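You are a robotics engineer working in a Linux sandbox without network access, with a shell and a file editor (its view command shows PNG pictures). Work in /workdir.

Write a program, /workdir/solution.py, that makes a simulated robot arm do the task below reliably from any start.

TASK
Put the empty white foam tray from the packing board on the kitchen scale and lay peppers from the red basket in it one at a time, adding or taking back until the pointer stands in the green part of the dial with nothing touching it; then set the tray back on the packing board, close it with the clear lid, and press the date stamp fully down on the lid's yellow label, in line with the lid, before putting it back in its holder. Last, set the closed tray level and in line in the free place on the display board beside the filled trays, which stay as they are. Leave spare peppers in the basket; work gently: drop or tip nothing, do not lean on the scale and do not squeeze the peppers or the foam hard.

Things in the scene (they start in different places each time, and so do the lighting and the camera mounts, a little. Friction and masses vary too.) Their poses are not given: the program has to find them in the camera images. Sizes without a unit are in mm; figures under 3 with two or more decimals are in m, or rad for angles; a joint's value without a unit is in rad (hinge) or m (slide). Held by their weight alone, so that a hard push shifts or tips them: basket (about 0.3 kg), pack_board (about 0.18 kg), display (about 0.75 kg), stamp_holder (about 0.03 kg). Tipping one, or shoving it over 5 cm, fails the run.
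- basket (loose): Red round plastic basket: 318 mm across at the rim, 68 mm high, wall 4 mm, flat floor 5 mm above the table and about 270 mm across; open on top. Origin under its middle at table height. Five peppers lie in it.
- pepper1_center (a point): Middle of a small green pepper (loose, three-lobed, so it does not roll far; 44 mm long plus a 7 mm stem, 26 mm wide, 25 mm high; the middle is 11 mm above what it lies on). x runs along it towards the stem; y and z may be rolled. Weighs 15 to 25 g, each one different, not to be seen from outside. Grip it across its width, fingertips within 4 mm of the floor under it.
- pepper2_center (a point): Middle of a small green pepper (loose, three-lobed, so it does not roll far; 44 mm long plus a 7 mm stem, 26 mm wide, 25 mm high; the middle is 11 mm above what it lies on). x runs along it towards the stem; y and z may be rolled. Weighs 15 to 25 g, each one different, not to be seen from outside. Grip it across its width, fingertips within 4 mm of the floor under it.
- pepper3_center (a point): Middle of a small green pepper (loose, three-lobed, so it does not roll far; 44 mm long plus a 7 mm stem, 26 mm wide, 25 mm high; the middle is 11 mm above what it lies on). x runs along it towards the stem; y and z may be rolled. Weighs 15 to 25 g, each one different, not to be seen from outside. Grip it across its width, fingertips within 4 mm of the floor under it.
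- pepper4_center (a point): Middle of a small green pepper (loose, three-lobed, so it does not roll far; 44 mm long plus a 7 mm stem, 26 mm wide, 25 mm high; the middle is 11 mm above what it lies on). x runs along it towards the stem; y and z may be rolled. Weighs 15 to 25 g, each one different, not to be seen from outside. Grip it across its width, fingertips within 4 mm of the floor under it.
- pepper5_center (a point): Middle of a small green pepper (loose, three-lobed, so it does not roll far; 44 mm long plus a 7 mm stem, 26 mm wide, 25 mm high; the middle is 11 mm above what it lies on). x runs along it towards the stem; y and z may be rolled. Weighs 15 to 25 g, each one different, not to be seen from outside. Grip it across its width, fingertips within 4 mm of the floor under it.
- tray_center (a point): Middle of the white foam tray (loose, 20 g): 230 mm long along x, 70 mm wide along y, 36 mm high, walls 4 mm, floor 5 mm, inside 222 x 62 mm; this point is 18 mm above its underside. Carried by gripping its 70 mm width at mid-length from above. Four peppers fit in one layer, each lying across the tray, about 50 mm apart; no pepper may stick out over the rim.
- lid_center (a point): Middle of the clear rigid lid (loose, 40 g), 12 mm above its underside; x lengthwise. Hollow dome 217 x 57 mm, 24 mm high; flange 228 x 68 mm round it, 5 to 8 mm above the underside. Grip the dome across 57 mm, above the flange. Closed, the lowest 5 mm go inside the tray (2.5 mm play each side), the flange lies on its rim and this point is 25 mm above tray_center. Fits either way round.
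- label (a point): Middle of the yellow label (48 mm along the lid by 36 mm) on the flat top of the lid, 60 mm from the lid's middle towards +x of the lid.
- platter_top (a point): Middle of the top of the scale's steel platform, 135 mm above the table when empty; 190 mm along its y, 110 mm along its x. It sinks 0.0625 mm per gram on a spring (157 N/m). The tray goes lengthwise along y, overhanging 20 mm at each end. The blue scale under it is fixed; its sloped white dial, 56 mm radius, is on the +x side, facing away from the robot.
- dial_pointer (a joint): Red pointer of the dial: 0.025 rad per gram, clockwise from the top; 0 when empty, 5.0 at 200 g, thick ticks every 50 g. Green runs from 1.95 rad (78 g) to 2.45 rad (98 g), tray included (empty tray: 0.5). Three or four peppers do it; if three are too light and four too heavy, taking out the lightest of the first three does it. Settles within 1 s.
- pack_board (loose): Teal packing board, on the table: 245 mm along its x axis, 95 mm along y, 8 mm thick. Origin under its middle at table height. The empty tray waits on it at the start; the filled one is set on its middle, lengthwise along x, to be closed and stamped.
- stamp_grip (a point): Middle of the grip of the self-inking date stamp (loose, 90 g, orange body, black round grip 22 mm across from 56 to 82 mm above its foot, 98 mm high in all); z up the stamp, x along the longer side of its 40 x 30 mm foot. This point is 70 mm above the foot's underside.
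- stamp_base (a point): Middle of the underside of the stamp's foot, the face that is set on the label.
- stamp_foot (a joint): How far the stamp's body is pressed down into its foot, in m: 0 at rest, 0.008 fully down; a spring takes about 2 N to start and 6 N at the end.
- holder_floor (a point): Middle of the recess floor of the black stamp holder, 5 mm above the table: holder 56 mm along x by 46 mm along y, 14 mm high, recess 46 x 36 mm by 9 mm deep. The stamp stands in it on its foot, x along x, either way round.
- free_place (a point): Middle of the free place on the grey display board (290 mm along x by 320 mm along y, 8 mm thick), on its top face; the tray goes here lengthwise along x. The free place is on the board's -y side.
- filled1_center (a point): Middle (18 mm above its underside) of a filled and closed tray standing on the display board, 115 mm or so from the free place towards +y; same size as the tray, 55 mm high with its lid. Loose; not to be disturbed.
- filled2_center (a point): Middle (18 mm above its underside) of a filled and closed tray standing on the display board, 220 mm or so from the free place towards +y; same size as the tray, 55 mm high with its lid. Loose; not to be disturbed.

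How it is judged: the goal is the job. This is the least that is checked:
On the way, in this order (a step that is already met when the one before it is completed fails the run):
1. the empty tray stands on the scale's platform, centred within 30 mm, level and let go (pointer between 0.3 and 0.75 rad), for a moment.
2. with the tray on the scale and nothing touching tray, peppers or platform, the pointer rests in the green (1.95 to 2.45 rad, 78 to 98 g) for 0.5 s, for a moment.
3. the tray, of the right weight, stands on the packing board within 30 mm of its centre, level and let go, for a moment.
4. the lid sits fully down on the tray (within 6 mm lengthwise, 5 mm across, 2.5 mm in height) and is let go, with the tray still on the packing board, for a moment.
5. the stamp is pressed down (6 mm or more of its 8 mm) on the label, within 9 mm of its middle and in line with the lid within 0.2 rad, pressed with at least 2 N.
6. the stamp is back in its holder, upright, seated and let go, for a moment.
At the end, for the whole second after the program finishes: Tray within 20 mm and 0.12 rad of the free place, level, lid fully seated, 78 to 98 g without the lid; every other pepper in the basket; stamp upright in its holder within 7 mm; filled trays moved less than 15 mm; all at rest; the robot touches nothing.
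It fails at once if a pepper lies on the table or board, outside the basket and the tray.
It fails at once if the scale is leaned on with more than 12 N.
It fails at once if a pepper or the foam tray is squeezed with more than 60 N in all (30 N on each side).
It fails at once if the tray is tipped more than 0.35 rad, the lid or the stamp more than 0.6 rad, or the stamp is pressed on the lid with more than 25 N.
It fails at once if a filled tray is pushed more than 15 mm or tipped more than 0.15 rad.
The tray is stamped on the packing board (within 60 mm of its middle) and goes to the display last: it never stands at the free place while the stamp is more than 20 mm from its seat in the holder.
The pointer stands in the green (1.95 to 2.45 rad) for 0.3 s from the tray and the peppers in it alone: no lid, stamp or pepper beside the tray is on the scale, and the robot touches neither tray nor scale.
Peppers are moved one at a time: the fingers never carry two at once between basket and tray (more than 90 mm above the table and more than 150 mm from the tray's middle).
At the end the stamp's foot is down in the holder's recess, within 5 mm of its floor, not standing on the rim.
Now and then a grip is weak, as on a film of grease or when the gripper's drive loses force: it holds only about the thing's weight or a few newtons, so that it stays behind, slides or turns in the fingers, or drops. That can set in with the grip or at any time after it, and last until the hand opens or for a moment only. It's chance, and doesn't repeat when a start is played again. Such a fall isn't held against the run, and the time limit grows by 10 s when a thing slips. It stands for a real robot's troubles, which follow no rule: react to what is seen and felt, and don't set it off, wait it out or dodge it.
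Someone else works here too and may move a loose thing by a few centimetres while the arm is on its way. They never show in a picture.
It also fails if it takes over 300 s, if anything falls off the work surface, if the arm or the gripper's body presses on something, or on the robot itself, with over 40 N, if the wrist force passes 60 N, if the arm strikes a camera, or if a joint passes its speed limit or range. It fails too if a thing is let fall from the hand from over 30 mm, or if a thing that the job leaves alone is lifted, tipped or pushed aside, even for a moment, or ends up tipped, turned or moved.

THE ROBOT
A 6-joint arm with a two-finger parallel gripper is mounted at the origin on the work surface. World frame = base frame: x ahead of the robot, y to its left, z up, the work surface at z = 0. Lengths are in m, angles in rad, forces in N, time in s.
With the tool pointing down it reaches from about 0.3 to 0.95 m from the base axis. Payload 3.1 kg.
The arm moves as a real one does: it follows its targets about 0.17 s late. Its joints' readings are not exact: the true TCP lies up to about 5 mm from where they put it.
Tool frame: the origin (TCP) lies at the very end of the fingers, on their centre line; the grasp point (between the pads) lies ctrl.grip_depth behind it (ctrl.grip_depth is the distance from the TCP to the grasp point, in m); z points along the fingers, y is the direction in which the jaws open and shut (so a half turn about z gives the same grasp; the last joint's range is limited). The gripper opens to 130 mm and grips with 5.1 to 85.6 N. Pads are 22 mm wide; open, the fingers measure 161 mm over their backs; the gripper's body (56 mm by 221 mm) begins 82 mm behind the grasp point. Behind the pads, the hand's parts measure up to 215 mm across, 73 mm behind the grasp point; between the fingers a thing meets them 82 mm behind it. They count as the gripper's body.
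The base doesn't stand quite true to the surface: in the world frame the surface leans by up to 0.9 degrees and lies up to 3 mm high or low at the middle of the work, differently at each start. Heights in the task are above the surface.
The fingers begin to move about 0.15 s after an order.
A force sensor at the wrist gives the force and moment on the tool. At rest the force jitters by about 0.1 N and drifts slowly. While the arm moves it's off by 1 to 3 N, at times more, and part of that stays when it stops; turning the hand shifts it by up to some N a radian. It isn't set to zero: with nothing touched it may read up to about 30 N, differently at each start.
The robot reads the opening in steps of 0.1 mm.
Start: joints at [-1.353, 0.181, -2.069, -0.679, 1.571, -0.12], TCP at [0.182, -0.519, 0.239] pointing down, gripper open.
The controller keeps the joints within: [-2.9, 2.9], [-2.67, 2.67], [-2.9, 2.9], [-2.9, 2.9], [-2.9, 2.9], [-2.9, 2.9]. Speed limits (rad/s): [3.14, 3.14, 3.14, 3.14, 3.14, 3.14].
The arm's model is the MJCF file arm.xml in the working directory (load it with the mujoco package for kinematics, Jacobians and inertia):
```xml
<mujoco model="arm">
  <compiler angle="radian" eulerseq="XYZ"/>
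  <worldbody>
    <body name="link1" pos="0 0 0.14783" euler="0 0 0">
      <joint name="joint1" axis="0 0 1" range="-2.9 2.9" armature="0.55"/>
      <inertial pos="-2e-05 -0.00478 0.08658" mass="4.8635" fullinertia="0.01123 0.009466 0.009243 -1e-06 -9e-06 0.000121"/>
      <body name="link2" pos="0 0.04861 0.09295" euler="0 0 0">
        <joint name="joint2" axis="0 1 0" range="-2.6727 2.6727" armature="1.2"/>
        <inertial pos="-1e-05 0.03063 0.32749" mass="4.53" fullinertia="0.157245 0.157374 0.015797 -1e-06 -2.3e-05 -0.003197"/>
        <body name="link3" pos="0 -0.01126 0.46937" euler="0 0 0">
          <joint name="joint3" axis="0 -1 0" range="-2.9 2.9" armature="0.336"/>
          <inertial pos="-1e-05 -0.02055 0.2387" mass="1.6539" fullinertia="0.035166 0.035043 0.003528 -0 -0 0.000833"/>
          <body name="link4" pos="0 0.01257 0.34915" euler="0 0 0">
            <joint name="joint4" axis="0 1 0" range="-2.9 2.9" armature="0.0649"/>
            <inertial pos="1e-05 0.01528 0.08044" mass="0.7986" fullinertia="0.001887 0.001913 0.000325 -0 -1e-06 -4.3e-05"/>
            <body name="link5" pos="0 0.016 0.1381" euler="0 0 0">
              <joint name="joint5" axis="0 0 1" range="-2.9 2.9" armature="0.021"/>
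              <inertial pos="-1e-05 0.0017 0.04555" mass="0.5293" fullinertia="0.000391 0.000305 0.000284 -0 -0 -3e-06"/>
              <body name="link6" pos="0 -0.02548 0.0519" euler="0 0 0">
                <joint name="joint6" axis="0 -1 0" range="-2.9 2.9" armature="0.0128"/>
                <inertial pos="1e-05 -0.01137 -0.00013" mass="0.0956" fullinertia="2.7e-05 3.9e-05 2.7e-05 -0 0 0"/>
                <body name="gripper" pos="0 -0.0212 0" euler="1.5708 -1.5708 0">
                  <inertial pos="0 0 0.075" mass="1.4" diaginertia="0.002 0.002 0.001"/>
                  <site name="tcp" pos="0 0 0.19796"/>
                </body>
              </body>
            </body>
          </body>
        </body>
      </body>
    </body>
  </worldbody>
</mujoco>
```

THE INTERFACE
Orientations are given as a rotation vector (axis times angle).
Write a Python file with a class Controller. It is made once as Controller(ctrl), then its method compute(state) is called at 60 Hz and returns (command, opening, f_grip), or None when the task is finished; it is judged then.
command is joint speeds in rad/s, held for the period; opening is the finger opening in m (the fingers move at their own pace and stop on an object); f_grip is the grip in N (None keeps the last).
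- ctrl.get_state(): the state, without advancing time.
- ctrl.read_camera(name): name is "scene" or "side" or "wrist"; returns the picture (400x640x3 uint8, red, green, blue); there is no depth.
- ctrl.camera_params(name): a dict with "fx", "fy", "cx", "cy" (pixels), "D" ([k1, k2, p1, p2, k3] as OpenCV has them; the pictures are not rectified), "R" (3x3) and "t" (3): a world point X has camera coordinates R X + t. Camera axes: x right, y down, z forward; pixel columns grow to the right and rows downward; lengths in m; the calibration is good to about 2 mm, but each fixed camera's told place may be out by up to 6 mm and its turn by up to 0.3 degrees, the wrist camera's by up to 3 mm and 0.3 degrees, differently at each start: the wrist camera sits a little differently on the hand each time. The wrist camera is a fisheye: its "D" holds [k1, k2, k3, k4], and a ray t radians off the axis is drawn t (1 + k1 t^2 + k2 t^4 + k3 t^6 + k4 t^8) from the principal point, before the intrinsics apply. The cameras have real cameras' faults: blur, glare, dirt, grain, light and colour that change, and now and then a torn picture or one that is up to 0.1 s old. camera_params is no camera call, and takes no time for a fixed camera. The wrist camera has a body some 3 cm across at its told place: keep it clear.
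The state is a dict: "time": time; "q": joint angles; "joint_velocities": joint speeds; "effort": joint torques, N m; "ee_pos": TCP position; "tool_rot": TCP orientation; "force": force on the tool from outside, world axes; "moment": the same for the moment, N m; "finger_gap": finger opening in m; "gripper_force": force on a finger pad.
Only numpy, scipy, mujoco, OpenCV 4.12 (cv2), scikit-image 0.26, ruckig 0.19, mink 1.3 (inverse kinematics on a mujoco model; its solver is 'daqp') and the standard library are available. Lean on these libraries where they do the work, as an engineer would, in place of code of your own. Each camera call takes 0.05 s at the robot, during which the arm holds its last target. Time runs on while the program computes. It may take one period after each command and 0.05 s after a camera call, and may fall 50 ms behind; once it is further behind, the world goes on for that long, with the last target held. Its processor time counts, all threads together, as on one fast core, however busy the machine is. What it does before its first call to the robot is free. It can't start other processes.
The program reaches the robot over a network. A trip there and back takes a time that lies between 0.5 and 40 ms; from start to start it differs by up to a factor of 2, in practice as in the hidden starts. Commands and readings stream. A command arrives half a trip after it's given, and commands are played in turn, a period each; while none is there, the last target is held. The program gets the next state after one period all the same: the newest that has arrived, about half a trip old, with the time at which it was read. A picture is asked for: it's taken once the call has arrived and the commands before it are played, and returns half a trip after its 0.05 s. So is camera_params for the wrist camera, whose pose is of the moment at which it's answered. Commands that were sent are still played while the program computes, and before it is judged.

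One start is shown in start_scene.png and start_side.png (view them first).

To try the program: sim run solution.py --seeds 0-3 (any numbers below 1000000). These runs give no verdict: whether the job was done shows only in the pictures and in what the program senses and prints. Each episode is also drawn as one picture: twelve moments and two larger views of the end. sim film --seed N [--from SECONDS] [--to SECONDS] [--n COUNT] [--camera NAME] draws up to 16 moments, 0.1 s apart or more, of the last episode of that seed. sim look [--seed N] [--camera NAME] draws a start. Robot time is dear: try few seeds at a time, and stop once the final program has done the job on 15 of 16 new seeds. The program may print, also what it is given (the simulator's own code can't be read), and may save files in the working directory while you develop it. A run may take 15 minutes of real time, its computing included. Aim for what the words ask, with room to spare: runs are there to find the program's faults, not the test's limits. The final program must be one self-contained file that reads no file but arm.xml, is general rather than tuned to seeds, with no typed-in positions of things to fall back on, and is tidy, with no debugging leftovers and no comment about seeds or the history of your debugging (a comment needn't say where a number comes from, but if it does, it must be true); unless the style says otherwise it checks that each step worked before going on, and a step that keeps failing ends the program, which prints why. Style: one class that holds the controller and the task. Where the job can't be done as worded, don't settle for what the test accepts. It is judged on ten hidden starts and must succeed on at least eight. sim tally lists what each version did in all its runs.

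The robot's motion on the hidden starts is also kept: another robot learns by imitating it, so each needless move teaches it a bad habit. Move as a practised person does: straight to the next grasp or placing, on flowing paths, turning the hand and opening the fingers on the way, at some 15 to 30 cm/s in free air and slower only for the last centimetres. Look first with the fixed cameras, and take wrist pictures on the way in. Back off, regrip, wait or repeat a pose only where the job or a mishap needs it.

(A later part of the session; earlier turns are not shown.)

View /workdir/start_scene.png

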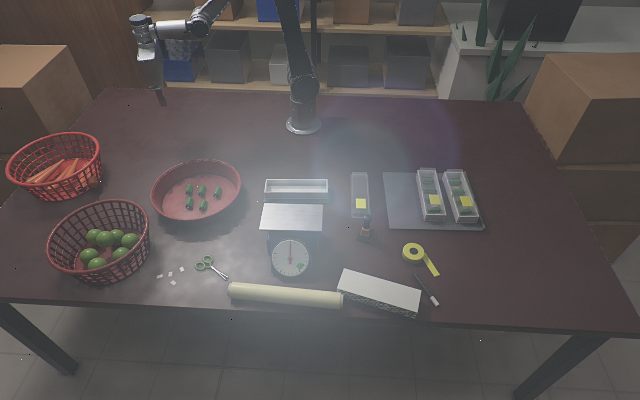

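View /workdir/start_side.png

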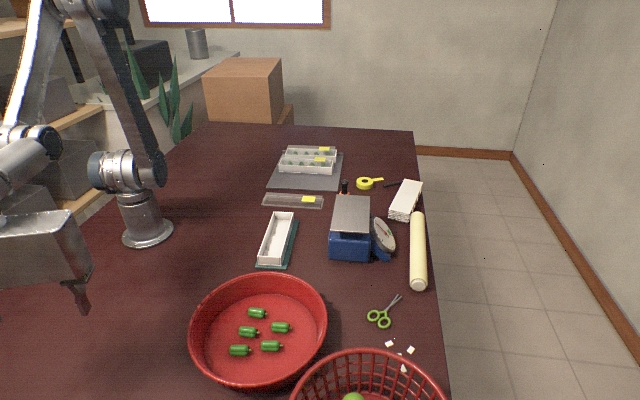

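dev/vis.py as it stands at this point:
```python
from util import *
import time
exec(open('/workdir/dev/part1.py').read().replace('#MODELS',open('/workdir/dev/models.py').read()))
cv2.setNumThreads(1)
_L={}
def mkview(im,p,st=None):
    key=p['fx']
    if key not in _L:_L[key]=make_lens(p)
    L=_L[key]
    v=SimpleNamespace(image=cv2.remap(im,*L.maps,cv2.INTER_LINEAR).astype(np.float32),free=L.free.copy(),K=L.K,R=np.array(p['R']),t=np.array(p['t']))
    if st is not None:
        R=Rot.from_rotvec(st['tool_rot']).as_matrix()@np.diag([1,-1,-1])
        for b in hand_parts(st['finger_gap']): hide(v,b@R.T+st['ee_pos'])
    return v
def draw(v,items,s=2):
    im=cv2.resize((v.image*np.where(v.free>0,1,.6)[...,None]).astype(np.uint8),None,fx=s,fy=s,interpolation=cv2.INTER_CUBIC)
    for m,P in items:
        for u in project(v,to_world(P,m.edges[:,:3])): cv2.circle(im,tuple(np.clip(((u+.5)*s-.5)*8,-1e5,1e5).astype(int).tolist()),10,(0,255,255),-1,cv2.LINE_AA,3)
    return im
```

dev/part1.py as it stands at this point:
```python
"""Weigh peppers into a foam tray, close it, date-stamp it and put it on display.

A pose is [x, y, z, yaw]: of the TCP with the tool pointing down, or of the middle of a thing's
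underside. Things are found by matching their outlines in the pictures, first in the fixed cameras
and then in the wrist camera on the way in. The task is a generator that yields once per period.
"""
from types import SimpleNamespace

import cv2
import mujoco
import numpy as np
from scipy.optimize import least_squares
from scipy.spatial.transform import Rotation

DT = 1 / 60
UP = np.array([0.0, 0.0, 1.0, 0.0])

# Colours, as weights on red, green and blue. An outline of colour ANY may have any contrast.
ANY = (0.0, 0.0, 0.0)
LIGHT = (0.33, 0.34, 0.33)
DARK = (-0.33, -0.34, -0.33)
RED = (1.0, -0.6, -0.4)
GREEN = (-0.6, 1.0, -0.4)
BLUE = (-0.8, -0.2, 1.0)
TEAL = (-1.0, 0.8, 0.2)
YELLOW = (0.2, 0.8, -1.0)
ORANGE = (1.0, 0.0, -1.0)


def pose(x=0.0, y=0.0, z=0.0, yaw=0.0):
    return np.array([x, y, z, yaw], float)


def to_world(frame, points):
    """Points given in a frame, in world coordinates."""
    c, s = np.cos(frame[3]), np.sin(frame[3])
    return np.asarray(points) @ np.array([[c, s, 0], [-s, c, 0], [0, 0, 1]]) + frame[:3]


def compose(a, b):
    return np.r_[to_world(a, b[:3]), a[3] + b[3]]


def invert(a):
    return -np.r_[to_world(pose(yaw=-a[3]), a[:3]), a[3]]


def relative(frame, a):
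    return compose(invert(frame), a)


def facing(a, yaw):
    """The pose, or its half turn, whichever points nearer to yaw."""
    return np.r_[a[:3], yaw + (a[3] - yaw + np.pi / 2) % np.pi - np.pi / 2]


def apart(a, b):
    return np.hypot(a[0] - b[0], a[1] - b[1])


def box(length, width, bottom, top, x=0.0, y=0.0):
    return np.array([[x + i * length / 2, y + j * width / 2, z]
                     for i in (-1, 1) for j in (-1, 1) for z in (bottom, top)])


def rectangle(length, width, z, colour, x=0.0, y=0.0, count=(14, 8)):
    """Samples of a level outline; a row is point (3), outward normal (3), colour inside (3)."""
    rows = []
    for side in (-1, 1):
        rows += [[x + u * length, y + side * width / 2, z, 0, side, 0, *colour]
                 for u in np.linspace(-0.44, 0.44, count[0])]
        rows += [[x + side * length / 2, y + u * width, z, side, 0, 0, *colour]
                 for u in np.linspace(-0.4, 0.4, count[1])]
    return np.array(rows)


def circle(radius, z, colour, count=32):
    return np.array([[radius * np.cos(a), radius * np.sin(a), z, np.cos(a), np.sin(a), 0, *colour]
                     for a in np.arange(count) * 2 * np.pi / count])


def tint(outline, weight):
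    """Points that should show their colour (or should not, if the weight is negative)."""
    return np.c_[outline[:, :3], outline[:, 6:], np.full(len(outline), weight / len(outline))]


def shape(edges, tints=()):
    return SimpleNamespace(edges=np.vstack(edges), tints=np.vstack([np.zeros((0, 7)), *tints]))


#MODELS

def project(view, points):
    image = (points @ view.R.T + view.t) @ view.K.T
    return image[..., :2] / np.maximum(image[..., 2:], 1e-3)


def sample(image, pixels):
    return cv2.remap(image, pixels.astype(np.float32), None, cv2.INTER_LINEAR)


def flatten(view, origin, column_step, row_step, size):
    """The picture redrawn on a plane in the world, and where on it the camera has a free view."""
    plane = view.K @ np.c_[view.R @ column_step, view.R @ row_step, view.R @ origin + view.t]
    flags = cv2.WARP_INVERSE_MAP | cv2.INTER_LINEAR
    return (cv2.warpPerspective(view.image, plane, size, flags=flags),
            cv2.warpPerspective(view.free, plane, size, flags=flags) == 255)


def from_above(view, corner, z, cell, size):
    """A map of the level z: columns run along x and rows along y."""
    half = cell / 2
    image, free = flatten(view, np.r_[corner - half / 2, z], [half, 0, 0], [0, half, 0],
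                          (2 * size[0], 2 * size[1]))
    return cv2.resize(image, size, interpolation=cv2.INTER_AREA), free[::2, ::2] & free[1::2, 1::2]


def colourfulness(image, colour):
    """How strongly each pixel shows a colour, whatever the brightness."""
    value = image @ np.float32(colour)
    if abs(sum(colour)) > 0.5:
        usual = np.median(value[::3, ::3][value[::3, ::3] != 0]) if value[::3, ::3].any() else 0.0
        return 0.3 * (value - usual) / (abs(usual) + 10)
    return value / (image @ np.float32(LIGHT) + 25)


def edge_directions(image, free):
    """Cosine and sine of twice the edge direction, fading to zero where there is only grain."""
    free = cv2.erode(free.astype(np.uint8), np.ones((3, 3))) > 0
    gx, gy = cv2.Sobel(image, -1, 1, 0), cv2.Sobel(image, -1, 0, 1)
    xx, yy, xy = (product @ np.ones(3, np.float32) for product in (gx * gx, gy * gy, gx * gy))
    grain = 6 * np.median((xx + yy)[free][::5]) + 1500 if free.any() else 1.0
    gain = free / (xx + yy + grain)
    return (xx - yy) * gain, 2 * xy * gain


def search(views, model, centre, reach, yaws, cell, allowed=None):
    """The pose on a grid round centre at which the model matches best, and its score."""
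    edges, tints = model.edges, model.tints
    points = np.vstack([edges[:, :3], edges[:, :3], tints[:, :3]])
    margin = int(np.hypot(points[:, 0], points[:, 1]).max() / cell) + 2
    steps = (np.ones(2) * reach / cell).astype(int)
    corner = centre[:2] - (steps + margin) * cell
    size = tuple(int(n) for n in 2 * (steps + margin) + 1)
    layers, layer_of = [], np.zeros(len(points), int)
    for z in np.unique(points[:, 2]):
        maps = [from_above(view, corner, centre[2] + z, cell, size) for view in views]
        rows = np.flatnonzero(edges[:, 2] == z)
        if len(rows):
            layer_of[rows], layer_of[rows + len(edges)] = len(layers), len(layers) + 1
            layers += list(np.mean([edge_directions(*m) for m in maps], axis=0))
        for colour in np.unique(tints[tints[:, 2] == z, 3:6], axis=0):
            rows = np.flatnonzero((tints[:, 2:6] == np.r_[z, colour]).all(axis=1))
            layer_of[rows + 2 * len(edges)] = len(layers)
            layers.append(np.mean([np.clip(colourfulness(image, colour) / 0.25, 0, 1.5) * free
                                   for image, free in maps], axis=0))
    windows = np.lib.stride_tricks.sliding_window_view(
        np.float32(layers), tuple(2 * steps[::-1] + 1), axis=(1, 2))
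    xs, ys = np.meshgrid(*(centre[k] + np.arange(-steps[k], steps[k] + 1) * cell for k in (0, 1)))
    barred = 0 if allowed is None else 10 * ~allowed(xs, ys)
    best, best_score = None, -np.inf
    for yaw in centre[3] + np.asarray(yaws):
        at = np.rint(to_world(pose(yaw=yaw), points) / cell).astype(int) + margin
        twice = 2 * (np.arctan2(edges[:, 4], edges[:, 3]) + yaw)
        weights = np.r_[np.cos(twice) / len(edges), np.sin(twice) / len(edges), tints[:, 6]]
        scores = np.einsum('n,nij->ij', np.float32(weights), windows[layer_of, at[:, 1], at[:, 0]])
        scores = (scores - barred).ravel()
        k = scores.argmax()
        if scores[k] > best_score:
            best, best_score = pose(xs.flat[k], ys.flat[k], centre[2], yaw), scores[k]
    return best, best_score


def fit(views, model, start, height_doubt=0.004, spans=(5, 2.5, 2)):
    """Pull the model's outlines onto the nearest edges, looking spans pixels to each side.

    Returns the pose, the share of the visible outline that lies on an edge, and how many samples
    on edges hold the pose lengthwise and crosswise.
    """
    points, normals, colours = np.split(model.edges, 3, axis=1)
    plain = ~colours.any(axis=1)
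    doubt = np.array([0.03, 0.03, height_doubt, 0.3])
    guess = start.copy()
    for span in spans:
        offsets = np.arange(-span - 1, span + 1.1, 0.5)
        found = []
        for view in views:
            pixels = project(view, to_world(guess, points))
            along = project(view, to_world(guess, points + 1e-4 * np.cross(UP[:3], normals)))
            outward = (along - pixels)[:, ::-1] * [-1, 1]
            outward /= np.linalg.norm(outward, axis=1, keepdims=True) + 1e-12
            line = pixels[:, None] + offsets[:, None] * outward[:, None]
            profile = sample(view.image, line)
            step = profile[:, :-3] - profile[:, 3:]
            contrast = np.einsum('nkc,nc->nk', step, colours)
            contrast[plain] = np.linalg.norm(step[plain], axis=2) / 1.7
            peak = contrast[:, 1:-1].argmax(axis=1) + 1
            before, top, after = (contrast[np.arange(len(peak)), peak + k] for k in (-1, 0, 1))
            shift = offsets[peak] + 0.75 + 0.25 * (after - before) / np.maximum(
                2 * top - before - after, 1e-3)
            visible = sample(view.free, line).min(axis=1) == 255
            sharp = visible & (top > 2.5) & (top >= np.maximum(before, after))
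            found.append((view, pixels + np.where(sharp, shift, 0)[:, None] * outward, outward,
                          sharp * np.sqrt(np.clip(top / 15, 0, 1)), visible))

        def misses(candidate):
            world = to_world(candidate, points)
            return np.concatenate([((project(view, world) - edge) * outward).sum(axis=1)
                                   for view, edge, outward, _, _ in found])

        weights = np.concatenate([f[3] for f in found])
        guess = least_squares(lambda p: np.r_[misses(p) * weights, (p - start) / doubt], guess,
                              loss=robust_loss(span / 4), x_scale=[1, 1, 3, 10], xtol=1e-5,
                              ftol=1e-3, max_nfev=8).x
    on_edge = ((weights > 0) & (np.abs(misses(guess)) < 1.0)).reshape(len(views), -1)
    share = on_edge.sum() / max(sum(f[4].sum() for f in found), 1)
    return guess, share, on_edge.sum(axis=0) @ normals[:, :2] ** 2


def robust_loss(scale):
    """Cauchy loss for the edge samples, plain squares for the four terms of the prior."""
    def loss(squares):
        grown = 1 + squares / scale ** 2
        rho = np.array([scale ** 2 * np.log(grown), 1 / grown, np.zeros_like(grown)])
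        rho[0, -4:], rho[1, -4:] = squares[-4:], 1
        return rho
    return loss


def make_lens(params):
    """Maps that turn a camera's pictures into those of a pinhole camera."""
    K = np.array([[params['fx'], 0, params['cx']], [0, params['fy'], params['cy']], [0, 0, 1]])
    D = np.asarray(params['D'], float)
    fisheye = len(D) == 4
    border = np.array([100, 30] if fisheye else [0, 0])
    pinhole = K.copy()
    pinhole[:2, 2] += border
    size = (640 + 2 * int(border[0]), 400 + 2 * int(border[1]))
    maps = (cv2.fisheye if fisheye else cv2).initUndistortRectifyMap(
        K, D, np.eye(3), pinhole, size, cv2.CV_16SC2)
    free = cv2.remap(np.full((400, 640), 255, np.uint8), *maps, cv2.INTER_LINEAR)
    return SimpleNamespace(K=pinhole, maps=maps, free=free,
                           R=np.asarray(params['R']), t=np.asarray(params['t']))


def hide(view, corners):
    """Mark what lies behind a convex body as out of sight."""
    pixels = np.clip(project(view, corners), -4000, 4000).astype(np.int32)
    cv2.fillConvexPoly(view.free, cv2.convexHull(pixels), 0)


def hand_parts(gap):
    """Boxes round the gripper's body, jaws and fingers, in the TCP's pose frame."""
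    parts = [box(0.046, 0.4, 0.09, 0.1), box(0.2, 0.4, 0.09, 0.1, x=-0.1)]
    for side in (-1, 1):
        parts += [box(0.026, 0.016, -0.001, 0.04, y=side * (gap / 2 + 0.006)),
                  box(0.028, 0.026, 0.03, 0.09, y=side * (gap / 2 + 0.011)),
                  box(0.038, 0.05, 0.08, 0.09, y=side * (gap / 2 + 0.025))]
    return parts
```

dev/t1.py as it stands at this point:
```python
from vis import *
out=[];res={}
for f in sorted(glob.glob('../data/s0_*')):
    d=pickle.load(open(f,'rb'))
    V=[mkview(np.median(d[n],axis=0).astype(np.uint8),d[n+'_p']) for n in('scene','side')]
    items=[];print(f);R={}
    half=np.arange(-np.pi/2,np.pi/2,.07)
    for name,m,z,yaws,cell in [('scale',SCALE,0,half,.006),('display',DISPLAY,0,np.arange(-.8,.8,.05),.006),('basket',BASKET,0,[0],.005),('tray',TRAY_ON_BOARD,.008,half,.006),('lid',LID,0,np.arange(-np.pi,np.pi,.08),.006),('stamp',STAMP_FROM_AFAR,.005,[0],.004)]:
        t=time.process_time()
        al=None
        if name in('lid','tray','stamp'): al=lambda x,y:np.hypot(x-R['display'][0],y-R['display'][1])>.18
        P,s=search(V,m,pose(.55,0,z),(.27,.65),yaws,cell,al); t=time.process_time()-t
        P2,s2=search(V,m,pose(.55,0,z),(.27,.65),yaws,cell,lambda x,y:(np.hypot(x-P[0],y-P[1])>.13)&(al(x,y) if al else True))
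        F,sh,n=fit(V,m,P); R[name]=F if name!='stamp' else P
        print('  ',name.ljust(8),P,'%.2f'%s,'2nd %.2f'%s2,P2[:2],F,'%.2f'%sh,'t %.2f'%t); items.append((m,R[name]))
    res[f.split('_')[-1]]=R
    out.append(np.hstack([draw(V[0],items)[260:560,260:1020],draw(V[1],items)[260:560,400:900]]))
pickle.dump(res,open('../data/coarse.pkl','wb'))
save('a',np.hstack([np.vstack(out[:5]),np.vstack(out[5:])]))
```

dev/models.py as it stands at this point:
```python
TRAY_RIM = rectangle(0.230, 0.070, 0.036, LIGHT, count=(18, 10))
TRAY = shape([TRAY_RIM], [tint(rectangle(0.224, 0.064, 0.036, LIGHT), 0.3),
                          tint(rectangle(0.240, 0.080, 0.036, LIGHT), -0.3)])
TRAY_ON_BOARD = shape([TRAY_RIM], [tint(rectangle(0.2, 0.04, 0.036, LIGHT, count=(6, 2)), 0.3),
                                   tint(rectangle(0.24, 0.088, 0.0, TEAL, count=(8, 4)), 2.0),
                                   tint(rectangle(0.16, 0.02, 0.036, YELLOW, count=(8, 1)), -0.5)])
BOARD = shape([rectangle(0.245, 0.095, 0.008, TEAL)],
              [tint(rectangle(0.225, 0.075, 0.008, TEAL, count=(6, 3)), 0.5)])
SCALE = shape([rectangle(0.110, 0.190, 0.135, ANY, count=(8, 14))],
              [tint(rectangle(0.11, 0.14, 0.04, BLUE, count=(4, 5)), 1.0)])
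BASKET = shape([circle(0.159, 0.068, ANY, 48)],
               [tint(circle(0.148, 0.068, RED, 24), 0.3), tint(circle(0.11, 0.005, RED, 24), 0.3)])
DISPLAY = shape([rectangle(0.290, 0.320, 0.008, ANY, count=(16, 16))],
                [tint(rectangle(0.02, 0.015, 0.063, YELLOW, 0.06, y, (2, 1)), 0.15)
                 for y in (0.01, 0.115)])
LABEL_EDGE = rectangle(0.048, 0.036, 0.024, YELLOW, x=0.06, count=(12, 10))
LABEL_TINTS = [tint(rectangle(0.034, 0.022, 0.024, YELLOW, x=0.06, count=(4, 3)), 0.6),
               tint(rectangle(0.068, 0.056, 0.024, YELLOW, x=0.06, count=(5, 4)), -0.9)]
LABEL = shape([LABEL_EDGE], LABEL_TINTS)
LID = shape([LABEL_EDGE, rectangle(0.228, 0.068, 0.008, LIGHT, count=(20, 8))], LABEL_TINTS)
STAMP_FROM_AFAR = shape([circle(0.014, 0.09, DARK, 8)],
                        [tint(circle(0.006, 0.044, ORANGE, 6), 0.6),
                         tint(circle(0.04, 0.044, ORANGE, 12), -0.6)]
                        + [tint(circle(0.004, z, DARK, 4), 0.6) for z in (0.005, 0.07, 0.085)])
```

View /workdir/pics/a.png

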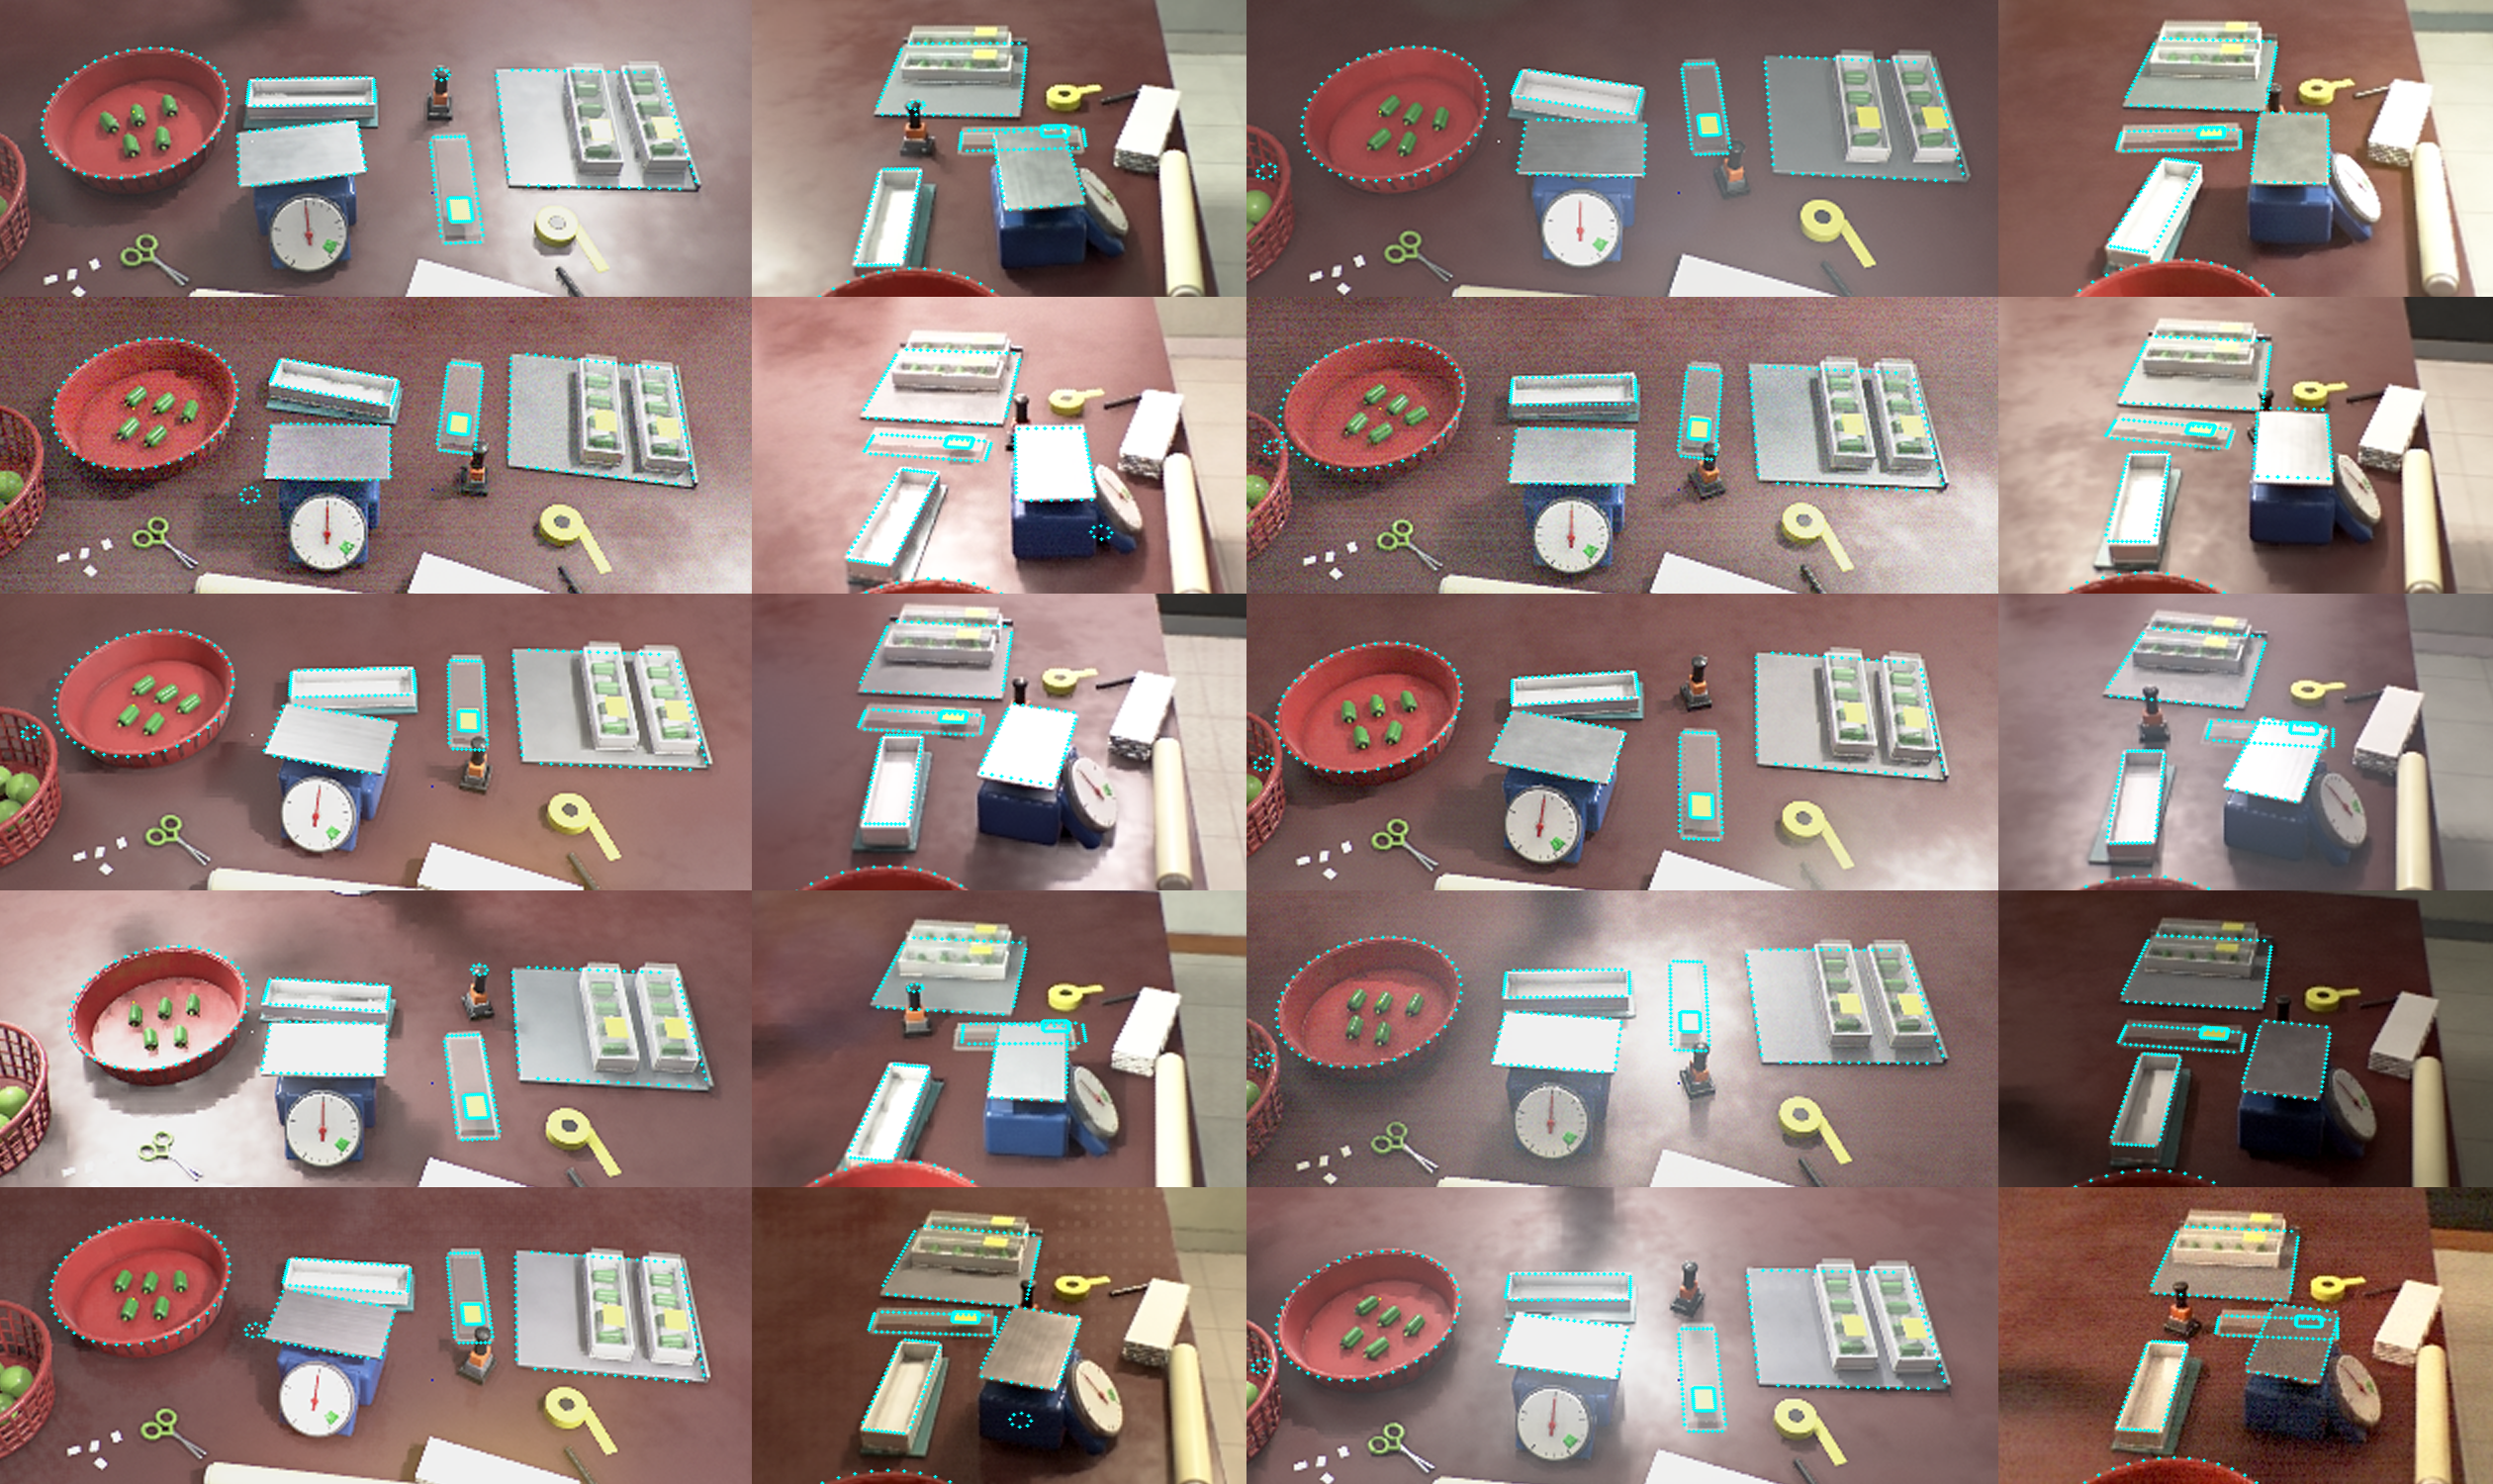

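```bash
cd /workdir/dev; python - <<'E'
s=open('part1.py').read()
s=s.replace("""        rows = np.flatnonzero(edges[:, 2] == z)
""","""        witnesses = np.maximum(np.sum([free for _, free in maps], axis=0, dtype=np.float32), 1)
        rows = np.flatnonzero(edges[:, 2] == z)
""")
s=s.replace("list(np.mean([edge_directions(*m) for m in maps], axis=0))","list(np.sum([edge_directions(*m) for m in maps], axis=0) / witnesses)")
s=s.replace("""np.mean([np.clip(colourfulness(image, colour) / 0.25, 0, 1.5) * free
                                   for image, free in maps], axis=0))""","""sum(np.clip(colourfulness(image, colour) / 0.25, 0, 1.5) * free
                              for image, free in maps) / witnesses)""")
s=s.replace("YELLOW = (0.2, 0.8, -1.0)","YELLOW = (0.0, 1.0, -1.0)")
open('part1.py','w').write(s)
m=open('models.py').read()
m=m[:m.index('STAMP_FROM_AFAR')]+'''STAMP_FROM_AFAR = shape([circle(0.014, 0.09, DARK, 8)],
                        [tint(circle(radius, z, colour, 8), sign * weight)
                         for z, colour, weight in ((0.042, YELLOW, 0.5), (0.042, RED, 0.3),
                                                   (0.005, DARK, 0.5), (0.08, DARK, 0.7))
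                         for radius, sign in ((0.006, 1), (0.035, -1))])
SCALE_BODY = box(0.115, 0.195, 0.0, 0.138)
'''
open('models.py','w').write(m)
t=open('t1.py').read()
t=t.replace("        P,s=search(","        if name in('lid','stamp'): al=lambda x,y:(y>R['scale'][1]+.1)&(y<R['display'][1]-.15)\n        P,s=search(")
t=t.replace("        print('  ',name","        if name=='scale':\n            for v in V: hide(v,to_world(F,SCALE_BODY))\n        if name in('lid','stamp','tray'): print('  ',name")
open('t1.py','w').write(t)
E
OMP_NUM_THREADS=1 python t1.py
cat > t2.py <<'E'
from vis import *
from scipy.optimize import minimize
C=pickle.load(open('../data/coarse.pkl','rb'));out=[];tops=[]
for f in sorted(glob.glob('../data/s1_*')):
    log,pics=pickle.load(open(f,'rb')); V={p['tag']:mkview(p['im'],p['p'],p['st']) for p in pics}; c=C[f.split('_')[-1]]
    print(f); L='lidB' if c['lid'][0]>.55 else 'lidA'; row=[]
    for name,m,tags in [('tray',TRAY,['tray','tray2']),('scale',SCALE,['scale','dial','dial2']),('basket',BASKET,['basket','basket2']),('lid',LID,[L,L+'2']),('lid',LABEL,[L,L+'2']),('display',DISPLAY,['disp','lidA','lidB'])]:
        for t in tags:
            t0=time.process_time()
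            P,s=search([V[t]],m,c[name],.05,np.arange(-.3,.31,.05),.0025)
            F,sh,n=fit([V[t]],m,P,.01); print('  ',name,t,F,'%.2f %.2f'%(s,sh),n.round(),'%.3f'%(time.process_time()-t0))
            if t in('tray2','dial',L+'2','disp') and m is not LABEL: row.append(draw(V[t],[(m,F)],1)[:380,110:730])
        if name=='display':
            F,_,_=fit([V['disp']],m,F); 
            for z in(.063,):
                im,_=flatten(V['disp'],to_world(F,[-.2,-.2,z]),to_world(pose(yaw=F[3]),[.001,0,0]),to_world(pose(yaw=F[3]),[0,.001,0]),(400,400))
            for y in (.01,.115):
                P,s=search([V['disp']],LABEL,compose(F,pose(0,y,.039)),.03,[-.05,0,.05],.002);G,_,_=fit([V['disp']],LABEL,P,.0005);print('   filled',relative(F,G))
    out.append(np.hstack(row))
save('b',np.vstack(out))
E
OMP_NUM_THREADS=1 python t2.py
```

View /workdir/pics/b.png

```text
../data/s0_103835.pkl
   tray     [ 0.448  -0.006   0.008  -1.5008] 1.73 2nd 0.53 [0.508 0.312] [ 0.4453 -0.0018  0.0052 -1.4956] 1.00 t 0.21
   lid      [0.628  0.258  0.     0.0584] 1.10 2nd 0.54 [0.76  0.264] [ 0.6267  0.2601 -0.0043  0.0837] 0.88 t 0.54
   stamp    [0.446 0.232 0.005 0.   ] 1.05 2nd 0.49 [0.786 0.248] [ 0.4393  0.233   0.0028 -0.0001] 0.69 t 0.08
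../data/s0_56778.pkl
   tray     [0.442  0.012  0.008  1.5092] 1.40 2nd 0.48 [0.448 0.144] [0.4385 0.0101 0.0069 1.4389] 0.86 t 0.19
   lid      [ 0.442   0.252   0.     -0.1016] 0.85 2nd 0.44 [0.616 0.348] [ 0.4434  0.2485  0.0029 -0.065 ] 0.82 t 0.44
   stamp    [0.626 0.272 0.005 0.   ] 1.06 2nd 0.35 [0.814 0.32 ] [ 0.6174  0.2748  0.0052 -0.0004] 0.81 t 0.07
../data/s0_56889.pkl
   tray     [ 0.454   0.036   0.008  -1.5008] 1.54 2nd 0.56 [0.82  0.078] [ 0.453   0.0424  0.0064 -1.4637] 0.91 t 0.19
   lid      [ 0.454   0.258   0.     -0.0216] 1.21 2nd 0.55 [0.586 0.258] [ 0.4524  0.2578 -0.0039  0.0259] 0.79 t 0.57
   stamp    [0.638 0.272 0.005 0.   ] 1.12 2nd 0.41 [0.546 0.144] [0.6325 0.2712 0.0043 0.    ] 0.62 t 0.07
../data/s0_58381.pkl
   tray     [ 0.454  -0.006   0.008  -1.5708] 1.47 2nd 0.61 [0.61  0.048] [ 0.4467 -0.0064  0.0014 -1.5987] 0.89 t 0.23
   lid      [0.622  0.258  0.     0.1384] 1.20 2nd 0.53 [0.394 0.336] [ 0.6148  0.2616 -0.0092  0.1182] 0.89 t 0.52
   stamp    [0.426 0.272 0.005 0.   ] 0.84 2nd 0.46 [0.59  0.128] [0.4213 0.2781 0.0029 0.0001] 0.38 t 0.07
../data/s0_60160.pkl
   tray     [ 0.454   0.03    0.008  -1.5708] 1.52 2nd 0.48 [ 0.724 -0.642] [ 0.4519  0.0326  0.0013 -1.5987] 0.98 t 0.18
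   lid      [0.454  0.258  0.     0.0584] 1.12 2nd 0.48 [0.586 0.264] [ 0.4522  0.2613 -0.0064  0.082 ] 0.72 t 0.50
   stamp    [0.634 0.268 0.005 0.   ] 0.88 2nd 0.47 [0.562 0.14 ] [ 0.6279  0.2763  0.0054 -0.0002] 0.31 t 0.05
../data/s0_73327.pkl
   tray     [0.448  0.006  0.008  1.4392] 1.45 2nd 0.51 [0.82  0.228] [0.4511 0.0077 0.008  1.4104] 0.89 t 0.16
   lid      [0.442  0.24   0.     0.1384] 1.35 2nd 0.59 [0.574 0.246] [ 0.4426  0.2413 -0.0001  0.0893] 0.92 t 0.49
   stamp    [0.622 0.284 0.005 0.   ] 0.78 2nd 0.39 [0.558 0.144] [0.6155 0.2816 0.0054 0.0002] 0.62 t 0.05
../data/s0_74220.pkl
   tray     [ 0.442   0.012   0.008  -1.5008] 1.12 2nd 0.43 [0.82  0.114] [ 0.4513  0.0117  0.0128 -1.4692] 0.65 t 0.14
   lid      [ 0.442   0.252   0.     -0.1016] 0.84 2nd 0.48 [0.574 0.252] [ 0.4447  0.2502  0.0016 -0.0503] 0.69 t 0.48
   stamp    [0.626 0.264 0.005 0.   ] 1.42 2nd 0.38 [0.818 0.176] [ 0.6226  0.2643  0.0057 -0.0004] 0.46 t 0.05
../data/s0_81157.pkl
   tray     [ 0.454   0.024   0.008  -1.4308] 1.26 2nd 0.49 [0.82  0.072] [ 0.4513  0.0217  0.0063 -1.4071] 0.99 t 0.15
   lid      [0.628  0.258  0.     0.0584] 1.46 2nd 0.82 [0.76  0.258] [0.6323 0.2564 0.0037 0.0298] 0.79 t 0.43
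   stamp    [0.702 0.26  0.005 0.   ] 0.85 2nd 0.84 [0.422 0.248] [ 0.7098  0.2511  0.0043 -0.0001] 0.31 t 0.09
../data/s0_91742.pkl
   tray     [ 0.448   0.006   0.008  -1.5008] 1.37 2nd 0.51 [0.682 0.204] [ 0.452   0.0093  0.0133 -1.4931] 0.99 t 0.22
   lid      [ 0.454   0.24    0.     -0.0216] 0.59 2nd 0.32 [0.706 0.27 ] [0.4542 0.236  0.005  0.0273] 0.62 t 0.55
   stamp    [0.642 0.26  0.005 0.   ] 0.66 2nd 0.39 [0.566 0.128] [ 0.6409  0.2511  0.0048 -0.0004] 0.56 t 0.05
../data/s0_95846.pkl
   tray     [ 0.436   0.024   0.008  -1.5008] 1.15 2nd 0.47 [ 0.646 -0.618] [ 0.4404  0.0173  0.0138 -1.515 ] 0.88 t 0.18
   lid      [0.604  0.27   0.     0.0584] 0.75 2nd 0.39 [0.736 0.27 ] [0.6097 0.2665 0.0023 0.0675] 0.88 t 0.55
   stamp    [0.438 0.24  0.005 0.   ] 0.94 2nd 0.41 [0.75  0.264] [ 0.4343  0.2398  0.0045 -0.    ] 0.69 t 0.07
../data/s1_103835.pkl
   tray tray [ 0.4484  0.0004  0.011  -1.4871] 1.16 1.00 [10. 36.] 0.027
   tray tray2 [ 0.4481 -0.0001  0.0108 -1.4874] 0.90 1.00 [10. 28.] 0.020
   scale scale [ 0.6721  0.0137 -0.0019  0.2005] 0.93 1.00 [24. 10.] 0.022
   scale dial [ 0.6673  0.0144 -0.0016  0.2043] 1.06 1.00 [19. 13.] 0.022
   scale dial2 [ 0.6657  0.0176 -0.0066  0.2045] 0.87 0.65 [12.  5.] 0.029
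   basket basket [ 0.5207 -0.3008 -0.0063 -0.2038] 0.90 0.73 [ 2. 14.] 0.039
   basket basket2 [ 0.5227 -0.3039 -0.0079 -0.1526] 0.64 0.64 [2. 5.] 0.037
   lid lidB [0.6244 0.2654 0.0048 0.0974] 1.64 1.00 [28. 63.] 0.027
   lid lidB2 [0.6247 0.2644 0.0042 0.0957] 1.60 0.98 [27. 55.] 0.030
   lid lidB [0.6249 0.2651 0.0087 0.0983] 1.76 1.00 [20. 24.] 0.017
   lid lidB2 [0.6254 0.2639 0.0079 0.0965] 1.78 1.00 [20. 24.] 0.016
   display disp [0.4652 0.5121 0.0006 0.0336] 0.90 0.88 [16. 22.] 0.040
   display lidA [ 0.466   0.5097 -0.0035  0.0319] 0.54 0.96 [10. 15.] 0.038
   display lidB [ 0.4619  0.4941 -0.0037  0.0347] 0.24 0.76 [16.  0.] 0.031
   filled [ 0.0102  0.0199  0.0391 -0.0578]
   filled [0.0035 0.1303 0.0391 0.0165]
../data/s1_56889.pkl
   tray tray [ 0.4494  0.0401  0.0069 -1.4605] 0.87 1.00 [10. 29.] 0.020
   tray tray2 [ 0.4494  0.0398  0.0071 -1.4602] 0.71 1.00 [10. 21.] 0.020
   scale scale [ 0.6639  0.034  -0.0057 -0.1479] 0.59 1.00 [20.  8.] 0.021
   scale dial [ 0.6627  0.0312 -0.0014 -0.1358] 0.90 0.81 [15. 11.] 0.027
   scale dial2 [ 0.6618  0.0313 -0.0008 -0.1437] 0.74 1.00 [14. 10.] 0.026
   basket basket [ 0.5101 -0.3366 -0.0103  0.0002] 0.97 0.71 [ 5. 12.] 0.040
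   basket basket2 [ 0.5068 -0.3367 -0.0085  0.2934] 0.75 0.62 [4. 6.] 0.041
   lid lidA [0.4656 0.2454 0.0047 0.0347] 1.58 0.97 [34. 63.] 0.029
   lid lidA2 [0.4656 0.2453 0.0047 0.0356] 1.49 1.00 [28. 58.] 0.029
   lid lidA [0.4653 0.2454 0.0118 0.0315] 1.62 0.91 [20. 20.] 0.019
   lid lidA2 [0.4655 0.2451 0.0069 0.0368] 1.63 1.00 [20. 24.] 0.018
   display disp [0.4379 0.5074 0.     0.0352] 0.85 0.90 [16. 19.] 0.038
   display lidA [0.4376 0.5017 0.0002 0.0324] 0.53 1.00 [13. 15.] 0.038
   display lidB [0.4361 0.4997 0.0002 0.0349] 0.20 1.00 [11.  1.] 0.039
   filled [-0.0008  0.0092  0.0392 -0.0051]
   filled [0.0059 0.1148 0.0391 0.0048]
../data/s1_74220.pkl
   tray tray [ 0.4612 -0.0199  0.0169 -1.4319] 0.65 0.70 [ 6. 33.] 0.020
   tray tray2 [ 0.4561  0.0135  0.0129 -1.4301] 0.70 1.00 [10. 23.] 0.020
   scale scale [0.6862 0.0478 0.0041 0.0708] 0.51 1.00 [19.  8.] 0.020
   scale dial [0.6841 0.0465 0.0052 0.0764] 0.79 0.94 [19. 13.] 0.023
   scale dial2 [0.6831 0.0462 0.005  0.0769] 0.69 0.92 [12. 11.] 0.017
   basket basket [ 0.5278 -0.3392 -0.0027 -0.2808] 0.54 0.55 [3. 9.] 0.026
   basket basket2 [ 0.5307 -0.3386 -0.0044  0.0513] 0.40 0.53 [1. 7.] 0.026
   lid lidA [ 0.4513  0.2513  0.0106 -0.0304] 1.12 0.68 [25. 43.] 0.017
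   lid lidA2 [ 0.4516  0.2507  0.0096 -0.0306] 0.93 0.60 [13. 41.] 0.030
   lid lidA [ 0.4518  0.2509  0.0251 -0.0318] 1.16 0.93 [20. 21.] 0.019
   lid lidA2 [ 0.4519  0.2503  0.0204 -0.0302] 0.95 1.00 [20. 24.] 0.017
   display disp [0.459  0.5082 0.0038 0.0435] 0.45 0.76 [16. 16.] 0.039
   display lidA [0.4584 0.503  0.006  0.0439] 0.46 0.96 [12. 15.] 0.038
   display lidB [0.4594 0.4745 0.006  0.069 ] 0.24 0.52 [11.  0.] 0.039
   filled [0.0281 0.0149 0.039  0.0366]
   filled [0.0253 0.1191 0.039  0.0501]
```

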